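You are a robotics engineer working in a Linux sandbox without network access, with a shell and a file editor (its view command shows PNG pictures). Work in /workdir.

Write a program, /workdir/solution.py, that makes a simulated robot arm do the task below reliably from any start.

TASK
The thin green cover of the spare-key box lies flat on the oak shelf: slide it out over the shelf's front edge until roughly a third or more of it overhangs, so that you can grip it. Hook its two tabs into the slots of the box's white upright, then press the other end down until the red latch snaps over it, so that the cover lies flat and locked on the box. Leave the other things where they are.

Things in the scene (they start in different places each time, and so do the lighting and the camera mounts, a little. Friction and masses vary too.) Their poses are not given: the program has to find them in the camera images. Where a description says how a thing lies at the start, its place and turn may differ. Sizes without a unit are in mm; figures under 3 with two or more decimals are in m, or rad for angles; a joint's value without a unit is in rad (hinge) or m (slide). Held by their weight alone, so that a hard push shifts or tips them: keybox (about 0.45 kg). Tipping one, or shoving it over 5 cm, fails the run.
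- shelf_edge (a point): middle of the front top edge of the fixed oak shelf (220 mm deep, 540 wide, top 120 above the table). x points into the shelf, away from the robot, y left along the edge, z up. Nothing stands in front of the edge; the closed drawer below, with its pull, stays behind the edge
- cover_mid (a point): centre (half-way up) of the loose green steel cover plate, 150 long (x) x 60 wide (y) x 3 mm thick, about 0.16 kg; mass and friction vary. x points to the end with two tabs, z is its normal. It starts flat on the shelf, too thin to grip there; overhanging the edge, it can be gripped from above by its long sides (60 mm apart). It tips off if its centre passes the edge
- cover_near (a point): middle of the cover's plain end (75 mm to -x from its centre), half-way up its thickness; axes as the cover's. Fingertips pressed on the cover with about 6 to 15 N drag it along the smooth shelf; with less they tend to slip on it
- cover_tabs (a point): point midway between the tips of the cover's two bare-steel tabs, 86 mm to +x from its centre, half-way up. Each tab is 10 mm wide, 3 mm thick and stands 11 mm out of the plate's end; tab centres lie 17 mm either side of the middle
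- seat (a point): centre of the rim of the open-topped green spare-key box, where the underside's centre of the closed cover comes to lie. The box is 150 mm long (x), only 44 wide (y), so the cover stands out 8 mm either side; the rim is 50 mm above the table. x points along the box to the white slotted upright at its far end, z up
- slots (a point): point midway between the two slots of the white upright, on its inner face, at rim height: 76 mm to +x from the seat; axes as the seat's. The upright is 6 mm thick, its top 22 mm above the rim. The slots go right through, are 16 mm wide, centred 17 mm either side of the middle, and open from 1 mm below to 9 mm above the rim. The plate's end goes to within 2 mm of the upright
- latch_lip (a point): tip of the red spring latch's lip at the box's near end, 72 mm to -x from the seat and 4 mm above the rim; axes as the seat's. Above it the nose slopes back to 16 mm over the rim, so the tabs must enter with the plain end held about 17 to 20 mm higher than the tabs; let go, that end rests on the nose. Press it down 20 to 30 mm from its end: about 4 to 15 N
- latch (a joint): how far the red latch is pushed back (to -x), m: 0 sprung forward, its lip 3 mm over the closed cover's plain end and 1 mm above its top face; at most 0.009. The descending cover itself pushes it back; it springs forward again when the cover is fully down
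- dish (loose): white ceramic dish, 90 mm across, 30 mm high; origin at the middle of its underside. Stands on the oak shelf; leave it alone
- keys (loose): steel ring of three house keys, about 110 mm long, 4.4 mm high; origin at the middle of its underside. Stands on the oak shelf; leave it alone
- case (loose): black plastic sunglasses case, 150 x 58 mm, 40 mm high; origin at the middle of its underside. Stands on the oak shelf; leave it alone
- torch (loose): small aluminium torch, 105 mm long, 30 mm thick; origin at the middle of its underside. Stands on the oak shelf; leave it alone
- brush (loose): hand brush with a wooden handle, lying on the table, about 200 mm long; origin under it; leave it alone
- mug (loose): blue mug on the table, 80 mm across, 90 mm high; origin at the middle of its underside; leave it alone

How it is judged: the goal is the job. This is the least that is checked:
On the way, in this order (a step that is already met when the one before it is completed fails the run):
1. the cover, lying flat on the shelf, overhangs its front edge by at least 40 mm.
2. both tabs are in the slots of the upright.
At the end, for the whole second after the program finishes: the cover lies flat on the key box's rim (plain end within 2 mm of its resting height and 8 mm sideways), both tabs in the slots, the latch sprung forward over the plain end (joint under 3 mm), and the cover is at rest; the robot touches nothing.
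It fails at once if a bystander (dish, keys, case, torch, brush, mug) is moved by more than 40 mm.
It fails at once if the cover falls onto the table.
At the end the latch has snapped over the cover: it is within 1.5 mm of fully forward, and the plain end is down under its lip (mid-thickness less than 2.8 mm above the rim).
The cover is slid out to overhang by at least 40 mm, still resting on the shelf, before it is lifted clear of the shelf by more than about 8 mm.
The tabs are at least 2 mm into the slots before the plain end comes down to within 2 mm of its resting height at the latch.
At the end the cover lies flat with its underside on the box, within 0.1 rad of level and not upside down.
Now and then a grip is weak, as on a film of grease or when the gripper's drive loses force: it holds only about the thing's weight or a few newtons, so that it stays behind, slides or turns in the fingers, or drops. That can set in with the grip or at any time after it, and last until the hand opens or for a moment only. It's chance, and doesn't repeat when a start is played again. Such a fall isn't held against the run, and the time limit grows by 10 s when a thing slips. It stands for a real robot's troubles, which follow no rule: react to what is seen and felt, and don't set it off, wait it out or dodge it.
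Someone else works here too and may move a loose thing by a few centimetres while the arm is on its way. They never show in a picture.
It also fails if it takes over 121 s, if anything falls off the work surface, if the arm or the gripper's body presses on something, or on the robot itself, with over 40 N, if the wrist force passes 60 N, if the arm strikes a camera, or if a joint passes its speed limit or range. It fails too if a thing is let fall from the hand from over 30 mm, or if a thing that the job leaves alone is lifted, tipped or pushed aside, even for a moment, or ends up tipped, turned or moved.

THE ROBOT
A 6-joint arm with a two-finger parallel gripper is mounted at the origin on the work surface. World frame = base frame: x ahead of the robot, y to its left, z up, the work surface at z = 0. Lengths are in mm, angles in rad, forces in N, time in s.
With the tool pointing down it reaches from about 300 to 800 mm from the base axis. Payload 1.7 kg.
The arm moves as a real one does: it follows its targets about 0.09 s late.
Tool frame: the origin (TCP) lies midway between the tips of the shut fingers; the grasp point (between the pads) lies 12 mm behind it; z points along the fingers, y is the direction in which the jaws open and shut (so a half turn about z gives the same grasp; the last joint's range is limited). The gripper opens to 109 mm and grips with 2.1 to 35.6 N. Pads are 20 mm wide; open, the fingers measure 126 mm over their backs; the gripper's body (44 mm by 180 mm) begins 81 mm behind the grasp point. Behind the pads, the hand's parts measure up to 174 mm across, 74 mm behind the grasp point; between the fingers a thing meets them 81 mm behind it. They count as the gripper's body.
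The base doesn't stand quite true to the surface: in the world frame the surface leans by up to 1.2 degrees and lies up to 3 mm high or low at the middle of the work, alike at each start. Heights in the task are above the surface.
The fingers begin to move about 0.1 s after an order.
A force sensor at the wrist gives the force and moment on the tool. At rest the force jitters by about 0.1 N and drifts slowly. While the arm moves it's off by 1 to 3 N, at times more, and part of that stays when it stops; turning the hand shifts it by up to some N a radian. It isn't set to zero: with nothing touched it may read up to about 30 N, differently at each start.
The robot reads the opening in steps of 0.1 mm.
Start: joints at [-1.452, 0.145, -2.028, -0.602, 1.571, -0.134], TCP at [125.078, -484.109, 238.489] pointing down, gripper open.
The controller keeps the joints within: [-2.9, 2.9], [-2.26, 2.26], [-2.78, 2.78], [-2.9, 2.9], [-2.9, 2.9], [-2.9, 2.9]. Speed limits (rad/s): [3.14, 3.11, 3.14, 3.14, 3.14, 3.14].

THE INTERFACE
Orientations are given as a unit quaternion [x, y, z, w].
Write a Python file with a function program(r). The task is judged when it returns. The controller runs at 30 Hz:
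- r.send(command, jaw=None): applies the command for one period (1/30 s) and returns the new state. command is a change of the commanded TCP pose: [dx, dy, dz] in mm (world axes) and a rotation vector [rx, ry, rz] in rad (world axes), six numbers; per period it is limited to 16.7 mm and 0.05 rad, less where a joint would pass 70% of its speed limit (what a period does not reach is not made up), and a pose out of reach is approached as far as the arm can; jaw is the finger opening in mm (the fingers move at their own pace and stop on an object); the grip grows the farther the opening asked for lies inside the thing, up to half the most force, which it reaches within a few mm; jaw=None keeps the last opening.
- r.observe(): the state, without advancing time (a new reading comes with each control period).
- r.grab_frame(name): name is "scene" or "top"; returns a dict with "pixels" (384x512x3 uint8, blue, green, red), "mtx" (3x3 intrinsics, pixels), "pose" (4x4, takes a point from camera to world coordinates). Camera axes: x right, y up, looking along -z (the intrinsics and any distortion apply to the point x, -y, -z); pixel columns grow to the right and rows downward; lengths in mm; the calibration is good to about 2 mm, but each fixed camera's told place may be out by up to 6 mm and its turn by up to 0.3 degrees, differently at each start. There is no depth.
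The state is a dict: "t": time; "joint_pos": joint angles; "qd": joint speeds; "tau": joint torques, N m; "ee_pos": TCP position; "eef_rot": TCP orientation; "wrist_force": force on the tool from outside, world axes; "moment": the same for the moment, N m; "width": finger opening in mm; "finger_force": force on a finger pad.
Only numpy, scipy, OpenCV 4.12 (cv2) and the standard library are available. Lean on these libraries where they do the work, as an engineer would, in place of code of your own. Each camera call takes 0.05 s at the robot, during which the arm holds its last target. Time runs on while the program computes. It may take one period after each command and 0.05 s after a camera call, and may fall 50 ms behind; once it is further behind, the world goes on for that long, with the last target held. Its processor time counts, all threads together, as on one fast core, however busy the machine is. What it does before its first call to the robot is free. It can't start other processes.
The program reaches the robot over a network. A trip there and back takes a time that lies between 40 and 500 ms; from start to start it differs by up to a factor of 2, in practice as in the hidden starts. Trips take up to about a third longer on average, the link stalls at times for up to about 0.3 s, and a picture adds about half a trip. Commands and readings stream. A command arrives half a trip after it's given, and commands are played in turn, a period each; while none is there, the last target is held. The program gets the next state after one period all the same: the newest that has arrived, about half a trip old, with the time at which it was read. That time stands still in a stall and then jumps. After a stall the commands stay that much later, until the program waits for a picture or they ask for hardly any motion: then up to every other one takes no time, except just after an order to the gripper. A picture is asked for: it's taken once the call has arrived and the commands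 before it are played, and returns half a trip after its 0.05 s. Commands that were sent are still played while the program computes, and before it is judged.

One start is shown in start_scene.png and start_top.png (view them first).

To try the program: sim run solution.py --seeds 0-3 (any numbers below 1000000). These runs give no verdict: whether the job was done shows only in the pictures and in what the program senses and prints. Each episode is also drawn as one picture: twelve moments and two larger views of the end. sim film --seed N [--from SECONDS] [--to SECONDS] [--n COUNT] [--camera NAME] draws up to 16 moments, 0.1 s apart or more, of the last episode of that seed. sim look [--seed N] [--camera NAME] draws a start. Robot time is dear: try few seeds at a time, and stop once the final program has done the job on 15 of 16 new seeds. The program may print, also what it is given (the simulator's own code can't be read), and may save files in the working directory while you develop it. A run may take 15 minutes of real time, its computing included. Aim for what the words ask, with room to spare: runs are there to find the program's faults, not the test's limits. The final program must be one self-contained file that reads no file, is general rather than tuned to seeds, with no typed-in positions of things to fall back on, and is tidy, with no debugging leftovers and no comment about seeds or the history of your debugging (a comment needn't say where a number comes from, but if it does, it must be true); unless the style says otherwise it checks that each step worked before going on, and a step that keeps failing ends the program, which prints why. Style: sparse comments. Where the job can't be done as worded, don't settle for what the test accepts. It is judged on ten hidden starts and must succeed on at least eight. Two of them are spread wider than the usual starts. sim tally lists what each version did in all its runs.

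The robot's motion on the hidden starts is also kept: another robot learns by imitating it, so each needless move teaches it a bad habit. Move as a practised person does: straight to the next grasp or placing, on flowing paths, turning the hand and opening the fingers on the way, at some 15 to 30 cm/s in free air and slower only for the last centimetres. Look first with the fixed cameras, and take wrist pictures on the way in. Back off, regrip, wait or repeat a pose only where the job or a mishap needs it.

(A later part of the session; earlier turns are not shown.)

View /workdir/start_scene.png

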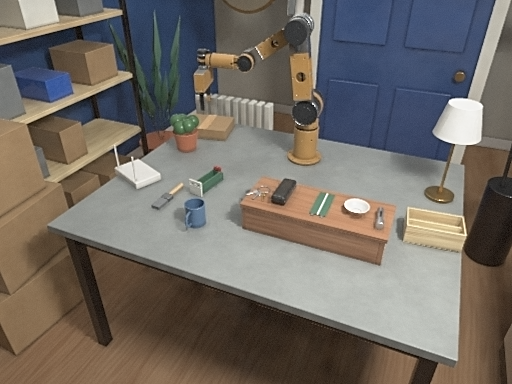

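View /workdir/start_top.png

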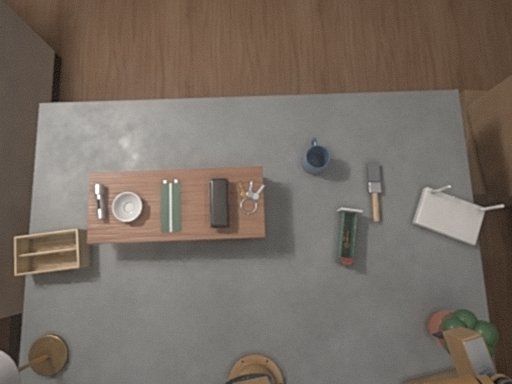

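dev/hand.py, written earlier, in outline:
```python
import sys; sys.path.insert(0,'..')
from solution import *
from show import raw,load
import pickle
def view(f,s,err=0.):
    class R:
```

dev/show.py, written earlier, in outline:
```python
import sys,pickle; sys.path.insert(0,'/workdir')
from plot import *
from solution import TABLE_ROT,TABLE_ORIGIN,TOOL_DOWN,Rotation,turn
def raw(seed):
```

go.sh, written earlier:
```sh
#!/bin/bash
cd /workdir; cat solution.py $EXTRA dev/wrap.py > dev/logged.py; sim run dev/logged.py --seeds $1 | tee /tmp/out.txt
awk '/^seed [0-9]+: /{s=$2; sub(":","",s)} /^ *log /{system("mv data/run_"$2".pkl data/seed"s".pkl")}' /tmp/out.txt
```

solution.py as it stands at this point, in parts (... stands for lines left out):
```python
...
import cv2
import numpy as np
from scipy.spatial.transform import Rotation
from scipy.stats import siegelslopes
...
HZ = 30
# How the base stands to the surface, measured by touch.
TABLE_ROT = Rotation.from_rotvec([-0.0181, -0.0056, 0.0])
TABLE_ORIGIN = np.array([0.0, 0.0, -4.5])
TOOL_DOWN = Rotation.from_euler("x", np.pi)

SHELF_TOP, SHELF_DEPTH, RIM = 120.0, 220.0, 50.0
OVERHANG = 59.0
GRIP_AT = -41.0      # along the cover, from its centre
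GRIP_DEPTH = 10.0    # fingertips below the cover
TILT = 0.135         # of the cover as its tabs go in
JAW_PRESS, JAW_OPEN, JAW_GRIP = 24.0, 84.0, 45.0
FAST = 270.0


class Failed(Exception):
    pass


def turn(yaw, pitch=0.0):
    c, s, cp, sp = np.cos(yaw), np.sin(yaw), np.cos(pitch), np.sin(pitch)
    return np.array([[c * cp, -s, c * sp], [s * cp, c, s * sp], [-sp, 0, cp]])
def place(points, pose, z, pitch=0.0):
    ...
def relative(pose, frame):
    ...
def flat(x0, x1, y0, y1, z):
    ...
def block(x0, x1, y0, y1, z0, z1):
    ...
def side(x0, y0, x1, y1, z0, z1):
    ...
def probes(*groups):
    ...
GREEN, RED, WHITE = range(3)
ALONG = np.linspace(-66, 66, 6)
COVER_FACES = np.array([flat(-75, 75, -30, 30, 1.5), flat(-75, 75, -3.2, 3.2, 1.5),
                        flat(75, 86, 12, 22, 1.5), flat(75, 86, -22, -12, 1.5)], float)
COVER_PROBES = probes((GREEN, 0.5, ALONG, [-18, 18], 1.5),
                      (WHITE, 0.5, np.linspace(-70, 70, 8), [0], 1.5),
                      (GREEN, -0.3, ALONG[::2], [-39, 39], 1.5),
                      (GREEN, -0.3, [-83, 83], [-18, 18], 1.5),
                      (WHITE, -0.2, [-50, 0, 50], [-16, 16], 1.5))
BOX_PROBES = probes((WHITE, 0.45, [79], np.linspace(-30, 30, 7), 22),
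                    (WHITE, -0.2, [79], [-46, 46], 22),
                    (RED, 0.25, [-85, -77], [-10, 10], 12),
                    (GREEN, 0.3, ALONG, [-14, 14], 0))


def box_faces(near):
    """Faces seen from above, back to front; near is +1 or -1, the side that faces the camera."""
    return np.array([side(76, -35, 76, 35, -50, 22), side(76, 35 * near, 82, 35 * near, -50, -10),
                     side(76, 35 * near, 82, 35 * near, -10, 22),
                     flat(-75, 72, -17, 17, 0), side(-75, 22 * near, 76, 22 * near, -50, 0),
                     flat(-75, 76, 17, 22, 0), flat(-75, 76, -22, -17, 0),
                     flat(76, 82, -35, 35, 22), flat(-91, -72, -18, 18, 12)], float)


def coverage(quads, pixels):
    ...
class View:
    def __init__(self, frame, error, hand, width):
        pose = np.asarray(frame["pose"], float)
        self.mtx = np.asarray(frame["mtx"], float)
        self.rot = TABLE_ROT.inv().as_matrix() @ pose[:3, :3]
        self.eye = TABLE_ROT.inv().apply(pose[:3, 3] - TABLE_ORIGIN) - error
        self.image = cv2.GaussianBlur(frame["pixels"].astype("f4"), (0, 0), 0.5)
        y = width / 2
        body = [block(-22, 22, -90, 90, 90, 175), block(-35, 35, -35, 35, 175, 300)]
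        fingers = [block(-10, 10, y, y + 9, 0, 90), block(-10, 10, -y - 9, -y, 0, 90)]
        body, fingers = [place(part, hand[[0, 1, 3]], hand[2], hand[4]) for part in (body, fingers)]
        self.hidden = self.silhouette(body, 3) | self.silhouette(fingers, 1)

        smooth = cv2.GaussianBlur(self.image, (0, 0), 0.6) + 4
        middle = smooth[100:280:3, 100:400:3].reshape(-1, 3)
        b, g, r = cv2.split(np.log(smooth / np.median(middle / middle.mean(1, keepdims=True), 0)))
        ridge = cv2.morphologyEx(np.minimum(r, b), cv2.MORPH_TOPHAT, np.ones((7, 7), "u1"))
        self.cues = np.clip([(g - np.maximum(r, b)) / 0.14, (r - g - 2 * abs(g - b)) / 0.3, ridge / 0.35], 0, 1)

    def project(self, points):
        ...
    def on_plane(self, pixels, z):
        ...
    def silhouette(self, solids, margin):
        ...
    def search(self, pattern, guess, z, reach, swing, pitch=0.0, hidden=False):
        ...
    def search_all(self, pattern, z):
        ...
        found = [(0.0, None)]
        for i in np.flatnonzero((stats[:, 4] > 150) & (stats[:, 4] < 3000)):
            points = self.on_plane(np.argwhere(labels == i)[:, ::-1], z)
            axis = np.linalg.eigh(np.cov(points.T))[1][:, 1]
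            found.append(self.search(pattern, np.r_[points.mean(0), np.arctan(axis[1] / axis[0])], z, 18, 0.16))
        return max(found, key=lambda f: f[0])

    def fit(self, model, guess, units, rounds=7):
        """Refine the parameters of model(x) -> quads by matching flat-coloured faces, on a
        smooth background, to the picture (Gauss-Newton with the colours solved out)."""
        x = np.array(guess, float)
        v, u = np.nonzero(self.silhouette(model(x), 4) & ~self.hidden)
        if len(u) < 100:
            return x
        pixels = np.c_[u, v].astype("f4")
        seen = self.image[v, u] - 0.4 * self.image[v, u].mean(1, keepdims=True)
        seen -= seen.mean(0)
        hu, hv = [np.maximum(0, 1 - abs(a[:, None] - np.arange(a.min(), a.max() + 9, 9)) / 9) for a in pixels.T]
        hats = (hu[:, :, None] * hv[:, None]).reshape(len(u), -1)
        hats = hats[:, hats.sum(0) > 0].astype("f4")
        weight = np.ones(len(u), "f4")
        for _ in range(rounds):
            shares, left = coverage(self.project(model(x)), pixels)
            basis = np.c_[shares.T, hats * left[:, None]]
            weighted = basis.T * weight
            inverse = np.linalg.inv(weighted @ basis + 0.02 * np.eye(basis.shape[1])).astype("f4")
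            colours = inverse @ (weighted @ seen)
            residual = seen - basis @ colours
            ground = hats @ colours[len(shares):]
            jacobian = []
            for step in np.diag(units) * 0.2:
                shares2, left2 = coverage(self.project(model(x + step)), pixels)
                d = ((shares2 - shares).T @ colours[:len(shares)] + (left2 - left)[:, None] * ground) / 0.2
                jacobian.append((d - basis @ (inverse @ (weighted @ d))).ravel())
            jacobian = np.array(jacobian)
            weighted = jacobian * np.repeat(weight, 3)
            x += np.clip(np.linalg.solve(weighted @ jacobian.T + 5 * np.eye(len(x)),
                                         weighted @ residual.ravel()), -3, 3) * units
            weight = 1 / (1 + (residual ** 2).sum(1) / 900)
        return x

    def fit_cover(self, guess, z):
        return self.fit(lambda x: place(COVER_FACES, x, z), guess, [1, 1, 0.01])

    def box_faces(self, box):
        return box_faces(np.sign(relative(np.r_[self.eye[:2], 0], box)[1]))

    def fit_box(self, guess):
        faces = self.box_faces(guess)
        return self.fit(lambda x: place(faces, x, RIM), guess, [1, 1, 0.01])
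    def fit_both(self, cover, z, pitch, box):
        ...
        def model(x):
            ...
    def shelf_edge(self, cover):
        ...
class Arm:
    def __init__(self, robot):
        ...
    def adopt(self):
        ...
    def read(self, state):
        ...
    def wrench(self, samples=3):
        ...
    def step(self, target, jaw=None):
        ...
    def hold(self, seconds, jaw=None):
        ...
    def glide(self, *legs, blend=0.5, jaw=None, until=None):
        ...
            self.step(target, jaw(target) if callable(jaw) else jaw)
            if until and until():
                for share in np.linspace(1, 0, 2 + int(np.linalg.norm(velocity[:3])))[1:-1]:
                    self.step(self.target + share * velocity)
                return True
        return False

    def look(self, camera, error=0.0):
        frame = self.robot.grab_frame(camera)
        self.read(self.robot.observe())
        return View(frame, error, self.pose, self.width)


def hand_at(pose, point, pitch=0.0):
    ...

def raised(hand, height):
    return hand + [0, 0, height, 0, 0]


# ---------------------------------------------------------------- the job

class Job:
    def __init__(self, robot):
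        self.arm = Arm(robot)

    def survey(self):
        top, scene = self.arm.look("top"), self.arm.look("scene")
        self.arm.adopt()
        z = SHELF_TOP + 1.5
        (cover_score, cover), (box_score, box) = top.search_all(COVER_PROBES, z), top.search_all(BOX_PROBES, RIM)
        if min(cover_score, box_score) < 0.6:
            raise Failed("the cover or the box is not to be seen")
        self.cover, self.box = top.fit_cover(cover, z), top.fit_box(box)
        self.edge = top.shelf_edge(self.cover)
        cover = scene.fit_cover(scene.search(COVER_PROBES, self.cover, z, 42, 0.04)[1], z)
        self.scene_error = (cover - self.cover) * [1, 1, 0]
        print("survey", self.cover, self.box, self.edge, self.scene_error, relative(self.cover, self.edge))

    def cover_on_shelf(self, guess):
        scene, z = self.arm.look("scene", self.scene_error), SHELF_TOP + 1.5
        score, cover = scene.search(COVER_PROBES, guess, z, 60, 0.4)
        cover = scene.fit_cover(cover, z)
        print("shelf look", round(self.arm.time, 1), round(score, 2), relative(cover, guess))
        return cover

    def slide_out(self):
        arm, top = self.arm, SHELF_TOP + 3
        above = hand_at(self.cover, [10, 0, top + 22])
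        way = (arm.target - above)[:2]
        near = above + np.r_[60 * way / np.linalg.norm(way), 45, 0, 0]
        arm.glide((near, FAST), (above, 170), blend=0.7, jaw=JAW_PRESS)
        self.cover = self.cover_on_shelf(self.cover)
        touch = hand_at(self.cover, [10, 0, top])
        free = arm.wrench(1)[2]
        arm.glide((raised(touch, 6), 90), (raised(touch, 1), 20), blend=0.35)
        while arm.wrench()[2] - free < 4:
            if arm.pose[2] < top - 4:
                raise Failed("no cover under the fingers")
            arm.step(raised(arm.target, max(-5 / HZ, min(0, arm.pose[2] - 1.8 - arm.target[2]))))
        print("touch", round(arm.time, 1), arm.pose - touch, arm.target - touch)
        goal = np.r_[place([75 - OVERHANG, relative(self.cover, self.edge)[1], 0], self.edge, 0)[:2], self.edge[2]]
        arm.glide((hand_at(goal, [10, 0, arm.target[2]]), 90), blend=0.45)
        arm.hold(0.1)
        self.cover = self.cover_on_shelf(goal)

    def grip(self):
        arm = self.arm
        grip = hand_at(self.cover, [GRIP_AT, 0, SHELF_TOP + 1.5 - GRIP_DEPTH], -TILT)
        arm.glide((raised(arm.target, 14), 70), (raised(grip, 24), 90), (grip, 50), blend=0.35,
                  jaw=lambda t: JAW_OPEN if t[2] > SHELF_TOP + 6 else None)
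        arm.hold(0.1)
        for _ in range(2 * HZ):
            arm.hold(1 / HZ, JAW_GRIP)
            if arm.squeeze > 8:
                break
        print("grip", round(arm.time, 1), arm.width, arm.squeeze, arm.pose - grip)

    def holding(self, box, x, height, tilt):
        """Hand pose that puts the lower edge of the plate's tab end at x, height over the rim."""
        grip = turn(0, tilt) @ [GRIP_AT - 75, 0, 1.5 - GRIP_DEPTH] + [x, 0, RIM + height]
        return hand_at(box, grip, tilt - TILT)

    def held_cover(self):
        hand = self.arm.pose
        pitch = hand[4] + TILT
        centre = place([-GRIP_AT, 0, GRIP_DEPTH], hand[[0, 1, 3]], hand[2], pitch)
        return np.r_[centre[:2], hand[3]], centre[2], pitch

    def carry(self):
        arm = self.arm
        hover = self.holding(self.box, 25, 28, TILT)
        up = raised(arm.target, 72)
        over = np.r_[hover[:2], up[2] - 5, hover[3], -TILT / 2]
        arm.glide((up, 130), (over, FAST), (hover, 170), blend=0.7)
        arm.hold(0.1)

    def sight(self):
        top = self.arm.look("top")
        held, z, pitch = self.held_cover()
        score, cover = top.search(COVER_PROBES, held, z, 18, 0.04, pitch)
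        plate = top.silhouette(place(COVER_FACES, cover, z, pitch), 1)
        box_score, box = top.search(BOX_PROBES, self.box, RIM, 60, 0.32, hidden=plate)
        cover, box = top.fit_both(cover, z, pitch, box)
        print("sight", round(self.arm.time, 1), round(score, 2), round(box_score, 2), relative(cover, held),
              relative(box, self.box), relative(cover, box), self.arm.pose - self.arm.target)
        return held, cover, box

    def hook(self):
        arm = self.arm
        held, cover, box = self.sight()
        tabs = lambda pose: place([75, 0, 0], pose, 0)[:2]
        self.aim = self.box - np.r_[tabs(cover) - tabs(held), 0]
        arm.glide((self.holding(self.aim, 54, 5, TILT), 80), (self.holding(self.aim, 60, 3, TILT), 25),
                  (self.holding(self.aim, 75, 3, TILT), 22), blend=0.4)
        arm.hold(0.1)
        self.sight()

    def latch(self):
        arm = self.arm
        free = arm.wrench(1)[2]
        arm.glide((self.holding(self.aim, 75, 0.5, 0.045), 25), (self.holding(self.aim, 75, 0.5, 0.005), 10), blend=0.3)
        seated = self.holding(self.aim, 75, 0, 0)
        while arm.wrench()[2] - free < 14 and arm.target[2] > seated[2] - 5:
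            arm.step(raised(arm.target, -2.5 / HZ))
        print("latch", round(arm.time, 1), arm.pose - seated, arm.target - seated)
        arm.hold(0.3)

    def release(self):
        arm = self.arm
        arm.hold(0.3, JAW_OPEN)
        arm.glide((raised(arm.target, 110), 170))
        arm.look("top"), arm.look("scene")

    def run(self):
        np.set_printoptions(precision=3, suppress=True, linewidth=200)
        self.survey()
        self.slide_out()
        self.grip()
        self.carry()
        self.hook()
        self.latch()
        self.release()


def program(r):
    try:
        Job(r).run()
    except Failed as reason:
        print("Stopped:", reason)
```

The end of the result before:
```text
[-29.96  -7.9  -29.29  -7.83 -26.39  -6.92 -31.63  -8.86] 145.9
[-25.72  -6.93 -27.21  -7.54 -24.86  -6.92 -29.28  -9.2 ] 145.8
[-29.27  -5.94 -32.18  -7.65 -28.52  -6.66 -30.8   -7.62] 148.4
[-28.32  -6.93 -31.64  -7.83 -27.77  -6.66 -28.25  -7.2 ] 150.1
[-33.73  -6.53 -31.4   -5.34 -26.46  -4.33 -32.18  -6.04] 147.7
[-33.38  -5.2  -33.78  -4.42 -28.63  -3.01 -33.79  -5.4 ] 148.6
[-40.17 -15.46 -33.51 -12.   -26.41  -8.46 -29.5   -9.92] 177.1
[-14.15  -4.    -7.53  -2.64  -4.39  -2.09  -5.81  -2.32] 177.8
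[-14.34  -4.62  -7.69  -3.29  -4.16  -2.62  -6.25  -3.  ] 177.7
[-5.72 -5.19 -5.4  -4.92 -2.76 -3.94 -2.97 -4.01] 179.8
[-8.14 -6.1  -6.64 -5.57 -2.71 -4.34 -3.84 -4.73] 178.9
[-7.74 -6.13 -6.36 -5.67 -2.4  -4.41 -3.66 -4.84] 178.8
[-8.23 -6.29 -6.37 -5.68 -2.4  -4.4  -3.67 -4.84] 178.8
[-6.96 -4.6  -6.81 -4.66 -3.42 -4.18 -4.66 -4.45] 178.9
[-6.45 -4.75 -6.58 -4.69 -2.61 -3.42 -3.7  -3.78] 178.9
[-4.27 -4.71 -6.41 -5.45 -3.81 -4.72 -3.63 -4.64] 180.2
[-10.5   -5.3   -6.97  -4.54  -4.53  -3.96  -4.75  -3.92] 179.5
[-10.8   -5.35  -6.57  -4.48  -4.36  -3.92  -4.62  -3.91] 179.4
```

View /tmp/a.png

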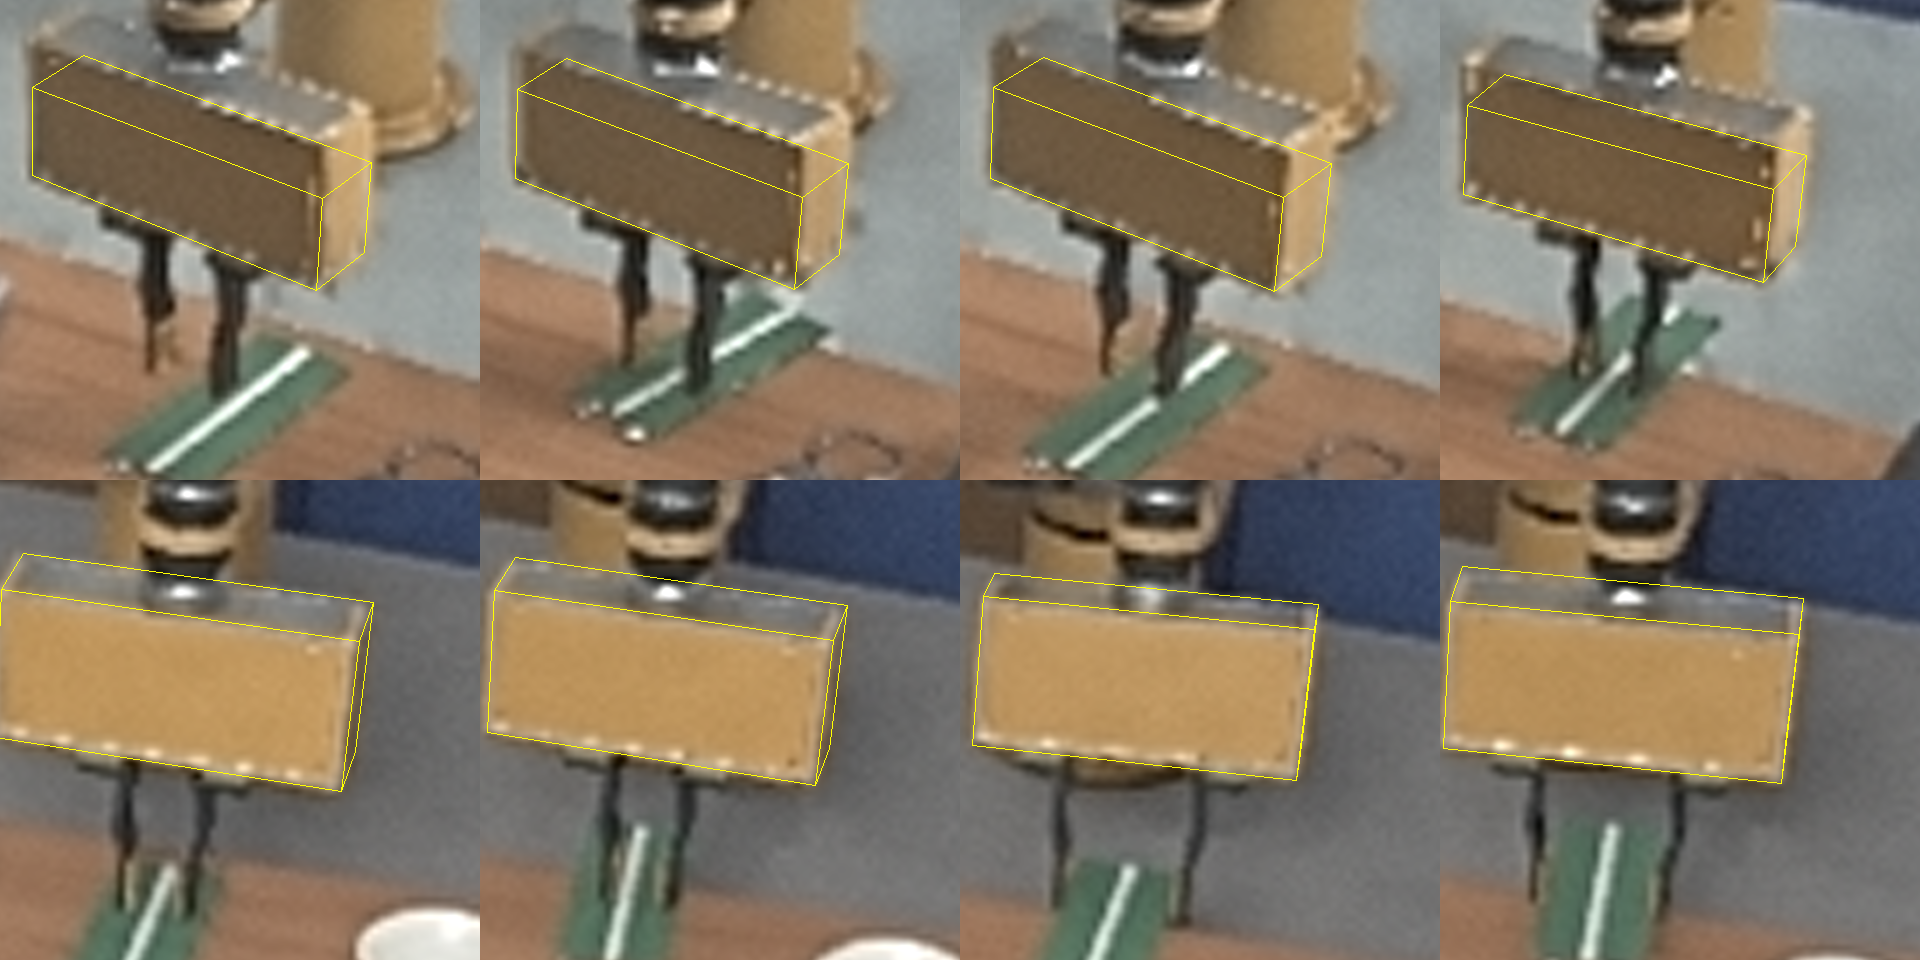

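```bash
cd /workdir/dev; cat > hand3.py <<'E'
from hand import *
def faces(top=180.,bot=93.,hx=22,hy=90):
    return np.array([side(-hx,-hy,-hx,hy,bot,top),side(-hx,hy,hx,hy,bot,top),side(-hx,-hy,hx,-hy,bot,top),flat(-hx,hx,-hy,hy,top),flat(-hx,hx,-hy+4,-30,top),flat(-hx,hx,30,hy-4,top)],float)
def topfit(f,s):
    a,v=view(f,s); h=a.pose
    d=-h[:2]/np.linalg.norm(h[:2]); yaw=np.arctan2(*d[::-1])
    v.hidden=v.silhouette(place([block(-35,300,-35,35,180,290)],[h[0],h[1],yaw],h[2]),3)
    model=lambda x: place(faces(),[h[0]+x[0],h[1]+x[1],h[3]],h[2],h[4])
    x=np.zeros(2)
    for k in range(2): x=v.fit(model,x,[1,1],8)
    return x,v,model
if __name__=='__main__':
  L,P=pickle.load(open('../data/probe.pkl','rb'))
  pics=[(p[2],p[3]) for p in P[2::2]]+[(f,s) for sd in (0,) for n,f,s in raw(sd)['f'][2:] if n=='top']
  ims=[]
  for f,s in pics:
    x,v,model=topfit(f,s); print(x)
    im=cv2.resize(f['pixels'],None,fx=4,fy=4,interpolation=2); q=v.project(model(x))*4+1.5
    for p in q: cv2.polylines(im,[p.astype('i4')],True,(0,255,255))
    u,w=q.reshape(-1,2).mean(0).astype(int); ims.append(im[w-150:w+150,u-240:u+240])
  cv2.imwrite('/tmp/a.png',np.vstack([np.hstack(ims[:3]),np.hstack(ims[4:7])]))
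  d=load(1);t=d['t']
  m=lambda a,b:np.r_[d['F'][(t>a)&(t<b)].mean(0),d['M'][(t>a)&(t<b)].mean(0)*1000]
  print(m(13.3,16)-m(10.7,10.95), m(27.8,28.8)-m(24.4,25.2))
E
python3 hand3.py
```

View /tmp/a.png

```text
[5.8  0.32]
[4.23 0.21]
[3.87 1.58]
[4.22 0.5 ]
[ 1.86 -2.6 ]
[3.38 1.84]
[2.56 1.11]
[ -0.     0.06  -1.53   3.53 115.63   0.42] [ 0.05 -0.02 -1.71  2.43 -8.24 -0.61]
```

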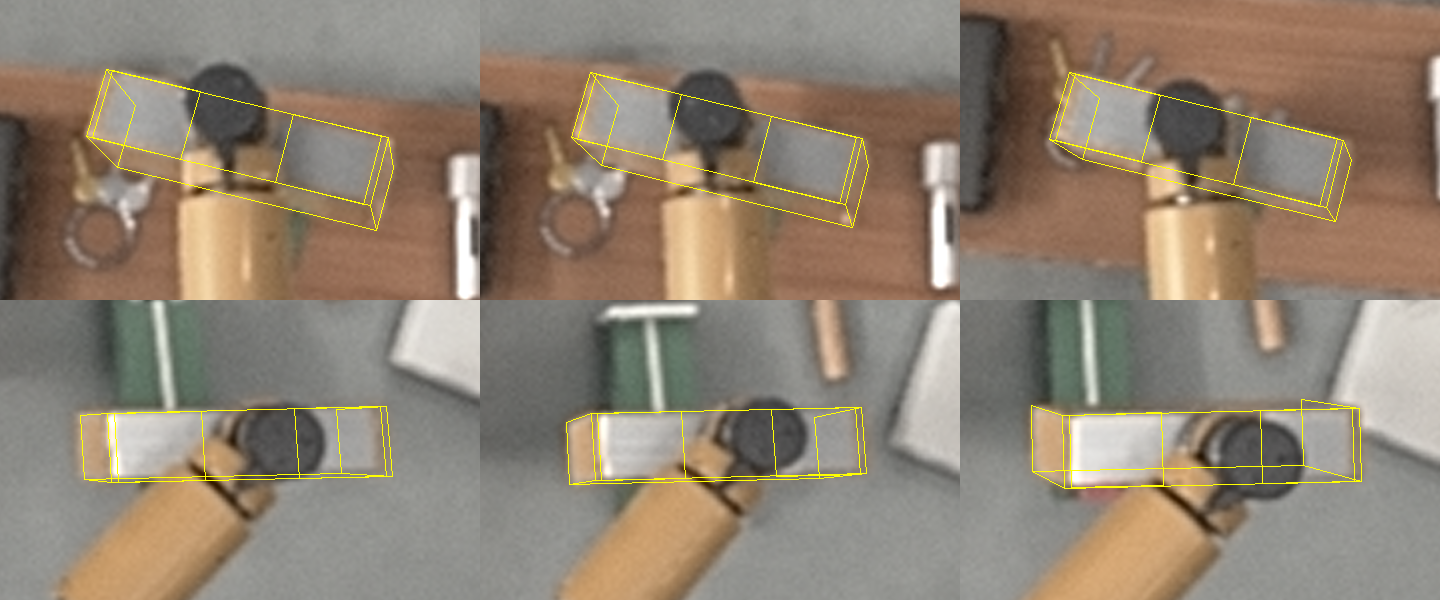

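```bash
cd /workdir; python3 - <<'E'
s=open('solution.py').read()
def rep(a,b):
    global s
    assert s.count(a)==1,(a,s.count(a)); s=s.replace(a,b)
a=s.index("OVERHANG = 59.0");b=s.index("class Failed")
s=s[:a]+'''OVERHANG = 64.0      # as dragged; the fingertips creep a few mm on the cover
EDGE_GAP = 20.0      # from the shelf's edge to the middle of the pads
GRIP_DEPTH = 8.5     # fingertips below the cover
GRIP_LEAN = 0.15     # the hand leans back to grip, so that it hides little at the box
TILT = 0.135         # of the cover as its tabs go in
JAW_PRESS, JAW_OPEN, JAW_GRIP = 20.0, 84.0, 45.0
FAST = 270.0


'''+s[b:]
rep('''def box_faces(near)''','''HAND_FACES = np.array([side(22, -90, 22, 90, 98, 185), side(-22, 90, 22, 90, 98, 185),
                       flat(-22, 22, -90, 90, 185)], float)


def box_faces(near)''')
rep("block(-22, 22, -90, 90, 90, 175), block(-35, 35, -35, 35, 175, 300)","block(-22, 22, -90, 90, 90, 185), block(-35, 35, -35, 35, 185, 300)")
rep("def fit(self, model, guess, units, rounds=7):","def fit(self, model, guess, units, mask_hand=True):")
rep("& ~self.hidden)\n        if","& ~(self.hidden & mask_hand))\n        if")
rep("range(rounds)","range(7)")
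rep('''    def box_faces(self, box):''','''    def fit_hand(self, hand):
        """How far the hand's body shows from where it is, across the line of sight."""
        faces, axes = place(HAND_FACES, hand[[0, 1, 3]], hand[2], hand[4]), self.rot[:, :2]
        x = np.zeros(2)
        for _ in range(2):
            x = self.fit(lambda x: faces + axes @ x, x, [1.5, 1.5], mask_hand=False)
        return axes @ x

    def box_faces(self, box):''')
rep('''    def look(self, camera''','''    def press(self, force, free, floor):
        """Creep down until the force is felt. The target never runs far ahead of the last
        reading, which bounds the force however late the readings come."""
        for _ in range(5 * HZ):
            felt = self.wrench()[2] - free
            if felt > force or self.pose[2] < floor:
                break
            lead = self.target[2] - self.pose[2] + 1.6 + 0.2 * max(felt, 0)
            self.step(raised(self.target, -np.clip(lead, 0, 5 / HZ)))
        return felt > force

    def look(self, camera''')
a=s.index("class Job");b=s.index("def program")
s=s[:a]+'''class Job:
    def __init__(self, robot):
        self.arm = Arm(robot)
        self.top_error, self.scene_error = np.zeros(3), np.zeros(3)

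    def survey(self):
        top, scene = self.arm.look("top"), self.arm.look("scene")
        self.arm.adopt()
        z = SHELF_TOP + 1.5
        (cover_score, cover), (box_score, box) = top.search_all(COVER_PROBES, z), top.search_all(BOX_PROBES, RIM)
        if min(cover_score, box_score) < 0.6:
            raise Failed("the cover or the box is not to be seen")
        self.cover, self.box = top.fit_cover(cover, z), top.fit_box(box)
        self.edge = top.shelf_edge(self.cover)
        cover = scene.fit_cover(scene.search(COVER_PROBES, self.cover, z, 42, 0.04)[1], z)
        apart, ray = (cover - self.cover) * [1, 1, 0], np.r_[cover[:2], z] - scene.eye
        self.scene_error = apart - ray * (apart @ ray) / (ray @ ray)
        print("survey", self.cover, self.box, self.edge, self.scene_error, relative(self.cover, self.edge))

    def calibrate(self, scene):
        """Tie both cameras, which so far only agree with each other, to the hand."""
        shift = scene.fit_hand(self.arm.pose)
        ray = np.r_[self.cover[:2], SHELF_TOP] - scene.eye
        level = shift - ray * shift[2] / ray[2]
        print("calib", shift, level)
        if np.linalg.norm(level) < 18:
            scene.eye -= shift
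            self.scene_error += shift
            self.top_error += level
            self.cover, self.box, self.edge = self.cover - level, self.box - level, self.edge - level

    def cover_on_shelf(self, scene, guess):
        z = SHELF_TOP + 1.5
        score, cover = scene.search(COVER_PROBES, guess, z, 60, 0.4)
        cover = scene.fit_cover(cover, z)
        print("shelf look", round(self.arm.time, 1), round(score, 2), relative(cover, guess))
        return cover

    def approach(self):
        arm = self.arm
        above = hand_at(self.cover, [10, 0, SHELF_TOP + 28])
        way = (arm.target - above)[:2]
        near = above + np.r_[45 * way / np.linalg.norm(way), 40, 0, 0]
        arm.glide((near, FAST), (above, 170), blend=0.7, jaw=JAW_PRESS)
        scene = arm.look("scene", self.scene_error)
        self.calibrate(scene)
        self.cover = self.cover_on_shelf(scene, self.cover)

    def slide_out(self):
        arm, top = self.arm, SHELF_TOP + 3
        touch = hand_at(self.cover, [10, 0, top])
        self.free = arm.wrench(1)
        arm.glide((raised(touch, 5), 100), (raised(touch, -1.2), 20), blend=0.35)
        if not arm.press(2.5, self.free[2], top - 2):
            raise Failed("no cover under the fingers")
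        print("touch", round(arm.time, 1), arm.pose - touch, arm.target - touch)
        goal = np.r_[place([75 - OVERHANG, relative(self.cover, self.edge)[1], 0], self.edge, 0)[:2], self.edge[2]]
        arm.glide((hand_at(goal, [10, 0, arm.pose[2] - 1.4]), 100), blend=0.45)
        w = arm.wrench(10) - self.free
        print("drag", w, "lever", 1000 * (w[3] - 0.19 * w[1]) / w[2])
        self.cover = self.cover_on_shelf(arm.look("scene", self.scene_error), goal)

    def grip(self):
        arm = self.arm
        inside, _, skew = relative(self.cover, self.edge)
        self.grip_at, self.depth, self.angle = -(inside + EDGE_GAP + 40 * abs(skew)), GRIP_DEPTH, GRIP_LEAN
        grip = hand_at(self.cover, [self.grip_at, 0, SHELF_TOP + 1.5 - GRIP_DEPTH], -GRIP_LEAN)
        arm.glide((raised(arm.target, 14), 70), (raised(grip, 22), 90), (grip, 60), blend=0.35,
                  jaw=lambda t: JAW_OPEN if t[2] > SHELF_TOP + 6 else None)
        for _ in range(2 * HZ):
            arm.hold(1 / HZ, JAW_GRIP)
            if arm.squeeze > 8:
                break
        print("grip", round(arm.time, 1), self.grip_at, arm.width, arm.squeeze, arm.pose - grip)

    def holding(self, box, x, height, tilt):
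        """Hand pose that puts the lower edge of the tabs' tips at x, height over the rim."""
        tcp = turn(0, tilt) @ [self.grip_at - 86, 0, 1.5 - self.depth] + [x, 0, RIM + height]
        return hand_at(box, tcp, tilt - self.angle)

    def held_cover(self):
        hand = self.arm.pose
        pitch = hand[4] + self.angle
        centre = place([-self.grip_at, 0, self.depth], hand[[0, 1, 3]], hand[2], pitch)
        return np.r_[centre[:2], hand[3]], centre[2], pitch

    def carry(self):
        arm = self.arm
        steep = (17 + self.depth) / (86 - self.grip_at)
        up = raised(arm.target, 76)
        land = self.holding(self.box, 46, -2, steep)
        over = np.r_[land[:2], up[2], land[3], up[4] + 0.04]
        arm.glide((up, 120), (over, FAST), (raised(land, 12), 180), (land, 40), blend=0.6)
        self.angle -= 2 / (86 - self.grip_at)
        print("land", arm.width, arm.squeeze)

    def sight(self):
        top = self.arm.look("top", self.top_error)
        held, z, pitch = self.held_cover()
        score, cover = top.search(COVER_PROBES, held, z, 12, 0.04, pitch)
        plate = top.silhouette(place(COVER_FACES, cover, z, pitch), 1)
        box_score, box = top.search(BOX_PROBES, self.box, RIM, 60, 0.32, hidden=plate)
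        cover, box = top.fit_both(cover, z, pitch, box)
        print("sight", round(self.arm.time, 1), round(score, 2), round(box_score, 2), relative(cover, held),
              relative(box, self.box), relative(cover, box), self.arm.pose - self.arm.target)
        return held, cover, box

    def hook(self):
        arm = self.arm
        held, cover, box = self.sight()
        tabs = lambda pose: place([75, 0, 0], pose, 0)[:2]
        self.aim = aim = self.box - np.r_[tabs(cover) - tabs(held), 0]
        arm.glide((self.holding(aim, 68, 2.2, TILT), 50), (self.holding(aim, 86, 2.2, TILT), 30),
                  (self.holding(aim, 86, 1, 0.05), 30), (self.holding(aim, 86, -1, 0), 18), blend=0.35)

    def latch(self):
        arm = self.arm
        seated = self.holding(self.aim, 86, 0, 0)
        ok = arm.press(7, self.free[2], seated[2] - 4)
        print("latch", ok, round(arm.time, 1), arm.pose - seated, arm.target - seated)

    def release(self):
        arm = self.arm
        arm.hold(0.2, JAW_OPEN)
        arm.glide((arm.target + np.r_[turn(arm.target[3]) @ [-25, 0, 90], 0, 0], 170))
        top = arm.look("top", self.top_error)
        cover, box = top.fit_both(self.box, RIM + 1.5, 0, self.box)
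        print("end", relative(cover, box), relative(box, self.box))
        arm.look("scene")

    def run(self):
        np.set_printoptions(precision=3, suppress=True, linewidth=200)
        self.survey()
        self.approach()
        self.slide_out()
        self.grip()
        self.carry()
        self.hook()
        self.latch()
        self.release()


'''+s[b:]
open('solution.py','w').write(s)
E
dev/go.sh 1-4
```

```text
seed 1: ran (20.83 s, 0.17 s of it while the program computed)
  peaks (forces smoothed over 0.04 s; joint_speed as a share of its limit): {'wrist_N': 16.04, 'joint_speed': 0.31}
  printed:
    log 69572630
    survey [527.984 150.969   0.102] [ 565.969 -208.142   -0.127] [426.858 143.196   0.09 ] [  5.717 -10.926  -3.781] [101.415  -1.38    0.012]
    calib [-5.521  9.591  1.959] [-8.425  8.748  0.   ]
    shelf look 5.1 0.9 [1.96  0.085 0.   ]
    touch 6.8 [ 0.968  0.05  -0.295 -0.    -0.003] [ 0.     0.    -2.328  0.     0.   ]
    drag [ 4.131  0.058 13.889  0.18  -0.752 -0.006] lever 12.139651022393485
    shelf look 8.7 0.84 [ 3.996 -2.584  0.049]
    grip 10.7 -36.93933716068481 59.598 17.77535855770111 [-0.121  0.31   0.459  0.001 -0.001]
    land 59.598 17.77068704366684
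    sight 14.6 0.33 0.5 [-3.789 -0.189  0.041] [-0.198 -0.068  0.013] [-41.341   0.294   0.029] [ 0.1   -0.132  0.379  0.    -0.001]
    latch True 17.2 [ 1.209 -0.086  0.082  0.    -0.002] [ 0.   0.  -1.5  0.   0. ]
    end [-12.315  -1.426   0.011] [ 0.792 -1.294  0.017]
seed 2: ran (22.11 s, 0.17 s of it while the program computed)
  peaks (forces smoothed over 0.04 s; joint_speed as a share of its limit): {'wrist_N': 20.29, 'joint_speed': 0.27}; upsets: ['keybox was moved 19 mm at 14.4 s']
  printed:
    log 65340106
    survey [553.987 200.412  -0.188] [ 416.565 -387.012   -0.28 ] [460.106 194.427  -0.081] [-1.751  6.051  0.23 ] [93.084 13.598 -0.107]
    calib [ 0.886  0.765 -1.666] [3.299 1.4   0.   ]
    shelf look 5.5 0.88 [ 0.089 -0.128  0.007]
    touch 7.0 [ 0.437  0.668 -0.325  0.001 -0.002] [ 0.     0.    -2.378 -0.     0.   ]
    drag [ 5.047  0.275 14.759  0.131 -0.93  -0.007] lever 5.362077013728191
    shelf look 8.8 0.78 [ 6.36 -4.77  0.03]
    grip 10.9 -38.56396794270633 59.598 17.845034301280975 [-0.189 -0.183 -0.335  0.     0.001]
    land 59.598 17.80036211013794
    sight 15.8 0.47 0.53 [-1.634 -1.994  0.018] [18.432 -5.869  0.023] [-57.791   5.021  -0.005] [ 0.043 -0.175  0.321 -0.    -0.001]
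    latch True 18.1 [ 5.98  -2.56   9.425  0.003  0.018] [-0.  0. -1.  0.  0.]
    end [ 4.945 -0.578 -0.047] [-0.505 -4.516  0.083]
seed 3: ran (21.52 s, 0.17 s of it while the program computed)
  peaks (forces smoothed over 0.04 s; joint_speed as a share of its limit): {'wrist_N': 33.04, 'joint_speed': 0.26}; upsets: ['keybox was moved 25 mm at 13.5 s']
  printed:
    log 65235029
    survey [570.994 222.645   0.021] [ 464.207 -393.763   -0.23 ] [468.018 220.435   0.021] [ 1.183  1.702 -2.26 ] [103.  -0.   0.]
    calib [ 0.323 -1.96   0.758] [-0.753 -2.218  0.   ]
    shelf look 5.5 0.83 [ 0.49  -0.118  0.002]
    touch 6.8 [ 0.525  0.221 -0.35   0.    -0.002] [ 0.     0.    -2.033 -0.     0.   ]
    drag [ 4.162 -0.027 14.069  0.104 -0.792 -0.004] lever 7.764776006480358
    shelf look 8.8 0.86 [ 2.944  1.157 -0.017]
    grip 10.8 -34.609291765107955 59.598 17.797833681106567 [-0.509  0.427 -0.433  0.001  0.001]
    land 59.598 17.796281576156616
    sight 15.7 0.38 0.55 [ 9.521 -0.239  0.   ] [-17.148  17.526   0.006] [-11.164 -17.825  -0.006] [ 0.043 -0.145  0.313 -0.    -0.001]
    latch True 17.7 [ 5.82  -2.314  8.959  0.003  0.014] [ 0. -0. -1. -0. -0.]
    end [ 3.428  1.871 -0.138] [0.444 6.267 0.042]
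seed 4: ran (21.61 s, 0.17 s of it while the program computed)
  peaks (forces smoothed over 0.04 s; joint_speed as a share of its limit): {'wrist_N': 17.12, 'joint_speed': 0.26}
  printed:
    log 66291698
    survey [621.197 182.757  -0.093] [ 477.582 -248.425   -0.23 ] [514.805 191.181  -0.086] [-4.09  -4.103  7.394] [106.722   0.777  -0.007]
    calib [-1.685  2.783  0.629] [-2.552  2.516  0.   ]
    shelf look 5.5 0.79 [ 0.761 -0.052  0.007]
    touch 7.0 [ 0.481  0.236 -0.441  0.    -0.002] [ 0.     0.    -2.476  0.     0.   ]
    drag [ 4.858 -0.1   13.646  0.115 -0.88  -0.005] lever 9.836522119519302
    shelf look 8.8 0.69 [ 3.894 -7.14   0.092]
    grip 10.8 -38.57947556676459 59.598 17.77991043676593 [-0.223 -0.117 -0.525  0.     0.001]
    land 59.598 17.72912393364095
    sight 15.0 0.38 0.49 [0.292 5.155 0.016] [-0.15   1.48  -0.007] [-37.345   3.389   0.024] [ 0.145 -0.059  0.414  0.    -0.001]
    latch True 18.0 [ 0.685 -0.294 -0.625  0.    -0.003] [ 0.     0.    -3.367 -0.     0.   ]
    end [-2.822 -2.278  0.001] [ 0.354 -0.338  0.025]
seed 1 drawn, picture: /workdir/pics/film_22_1.png
seed 2 drawn, picture: /workdir/pics/film_22_2.png
seed 3 drawn, picture: /workdir/pics/film_22_3.png
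seed 4 drawn, picture: /workdir/pics/film_22_4.png
4 run
```

```bash
cd /workdir/dev; cat > sights.py <<'E'
import sys; from show import *
ims=[]
for sd in sys.argv[1:]:
  for n,f,s in raw(sd)['f'][4:]:
    P=s['ee_pos']*[1,1,0]+[60,0,50]; T=f['pose'];K=f['mtx'];c=(P-T[:3,3])@T[:3,:3];u=int(K[0,2]+K[0,0]*c[0]/-c[2]);v=int(K[1,2]+K[1,1]*c[1]/c[2])
    im=cv2.resize(cv2.getRectSubPix(f['pixels'],(63,75),(u,v)),None,fx=5,fy=5,interpolation=2); cv2.putText(im,'%s %s %.1f'%(sd,n,s['t']),(5,20),0,.6,(0,255,255)); ims.append(im)
while len(ims)%6: ims.append(ims[0]*0)
cv2.imwrite('/tmp/a.png',np.vstack([np.hstack(ims[i:i+6]) for i in range(0,len(ims),6)]))
E
python3 show.py 1 9 20; python3 sights.py 1 2 3 4
```

View /tmp/a.png

View /tmp/p.png

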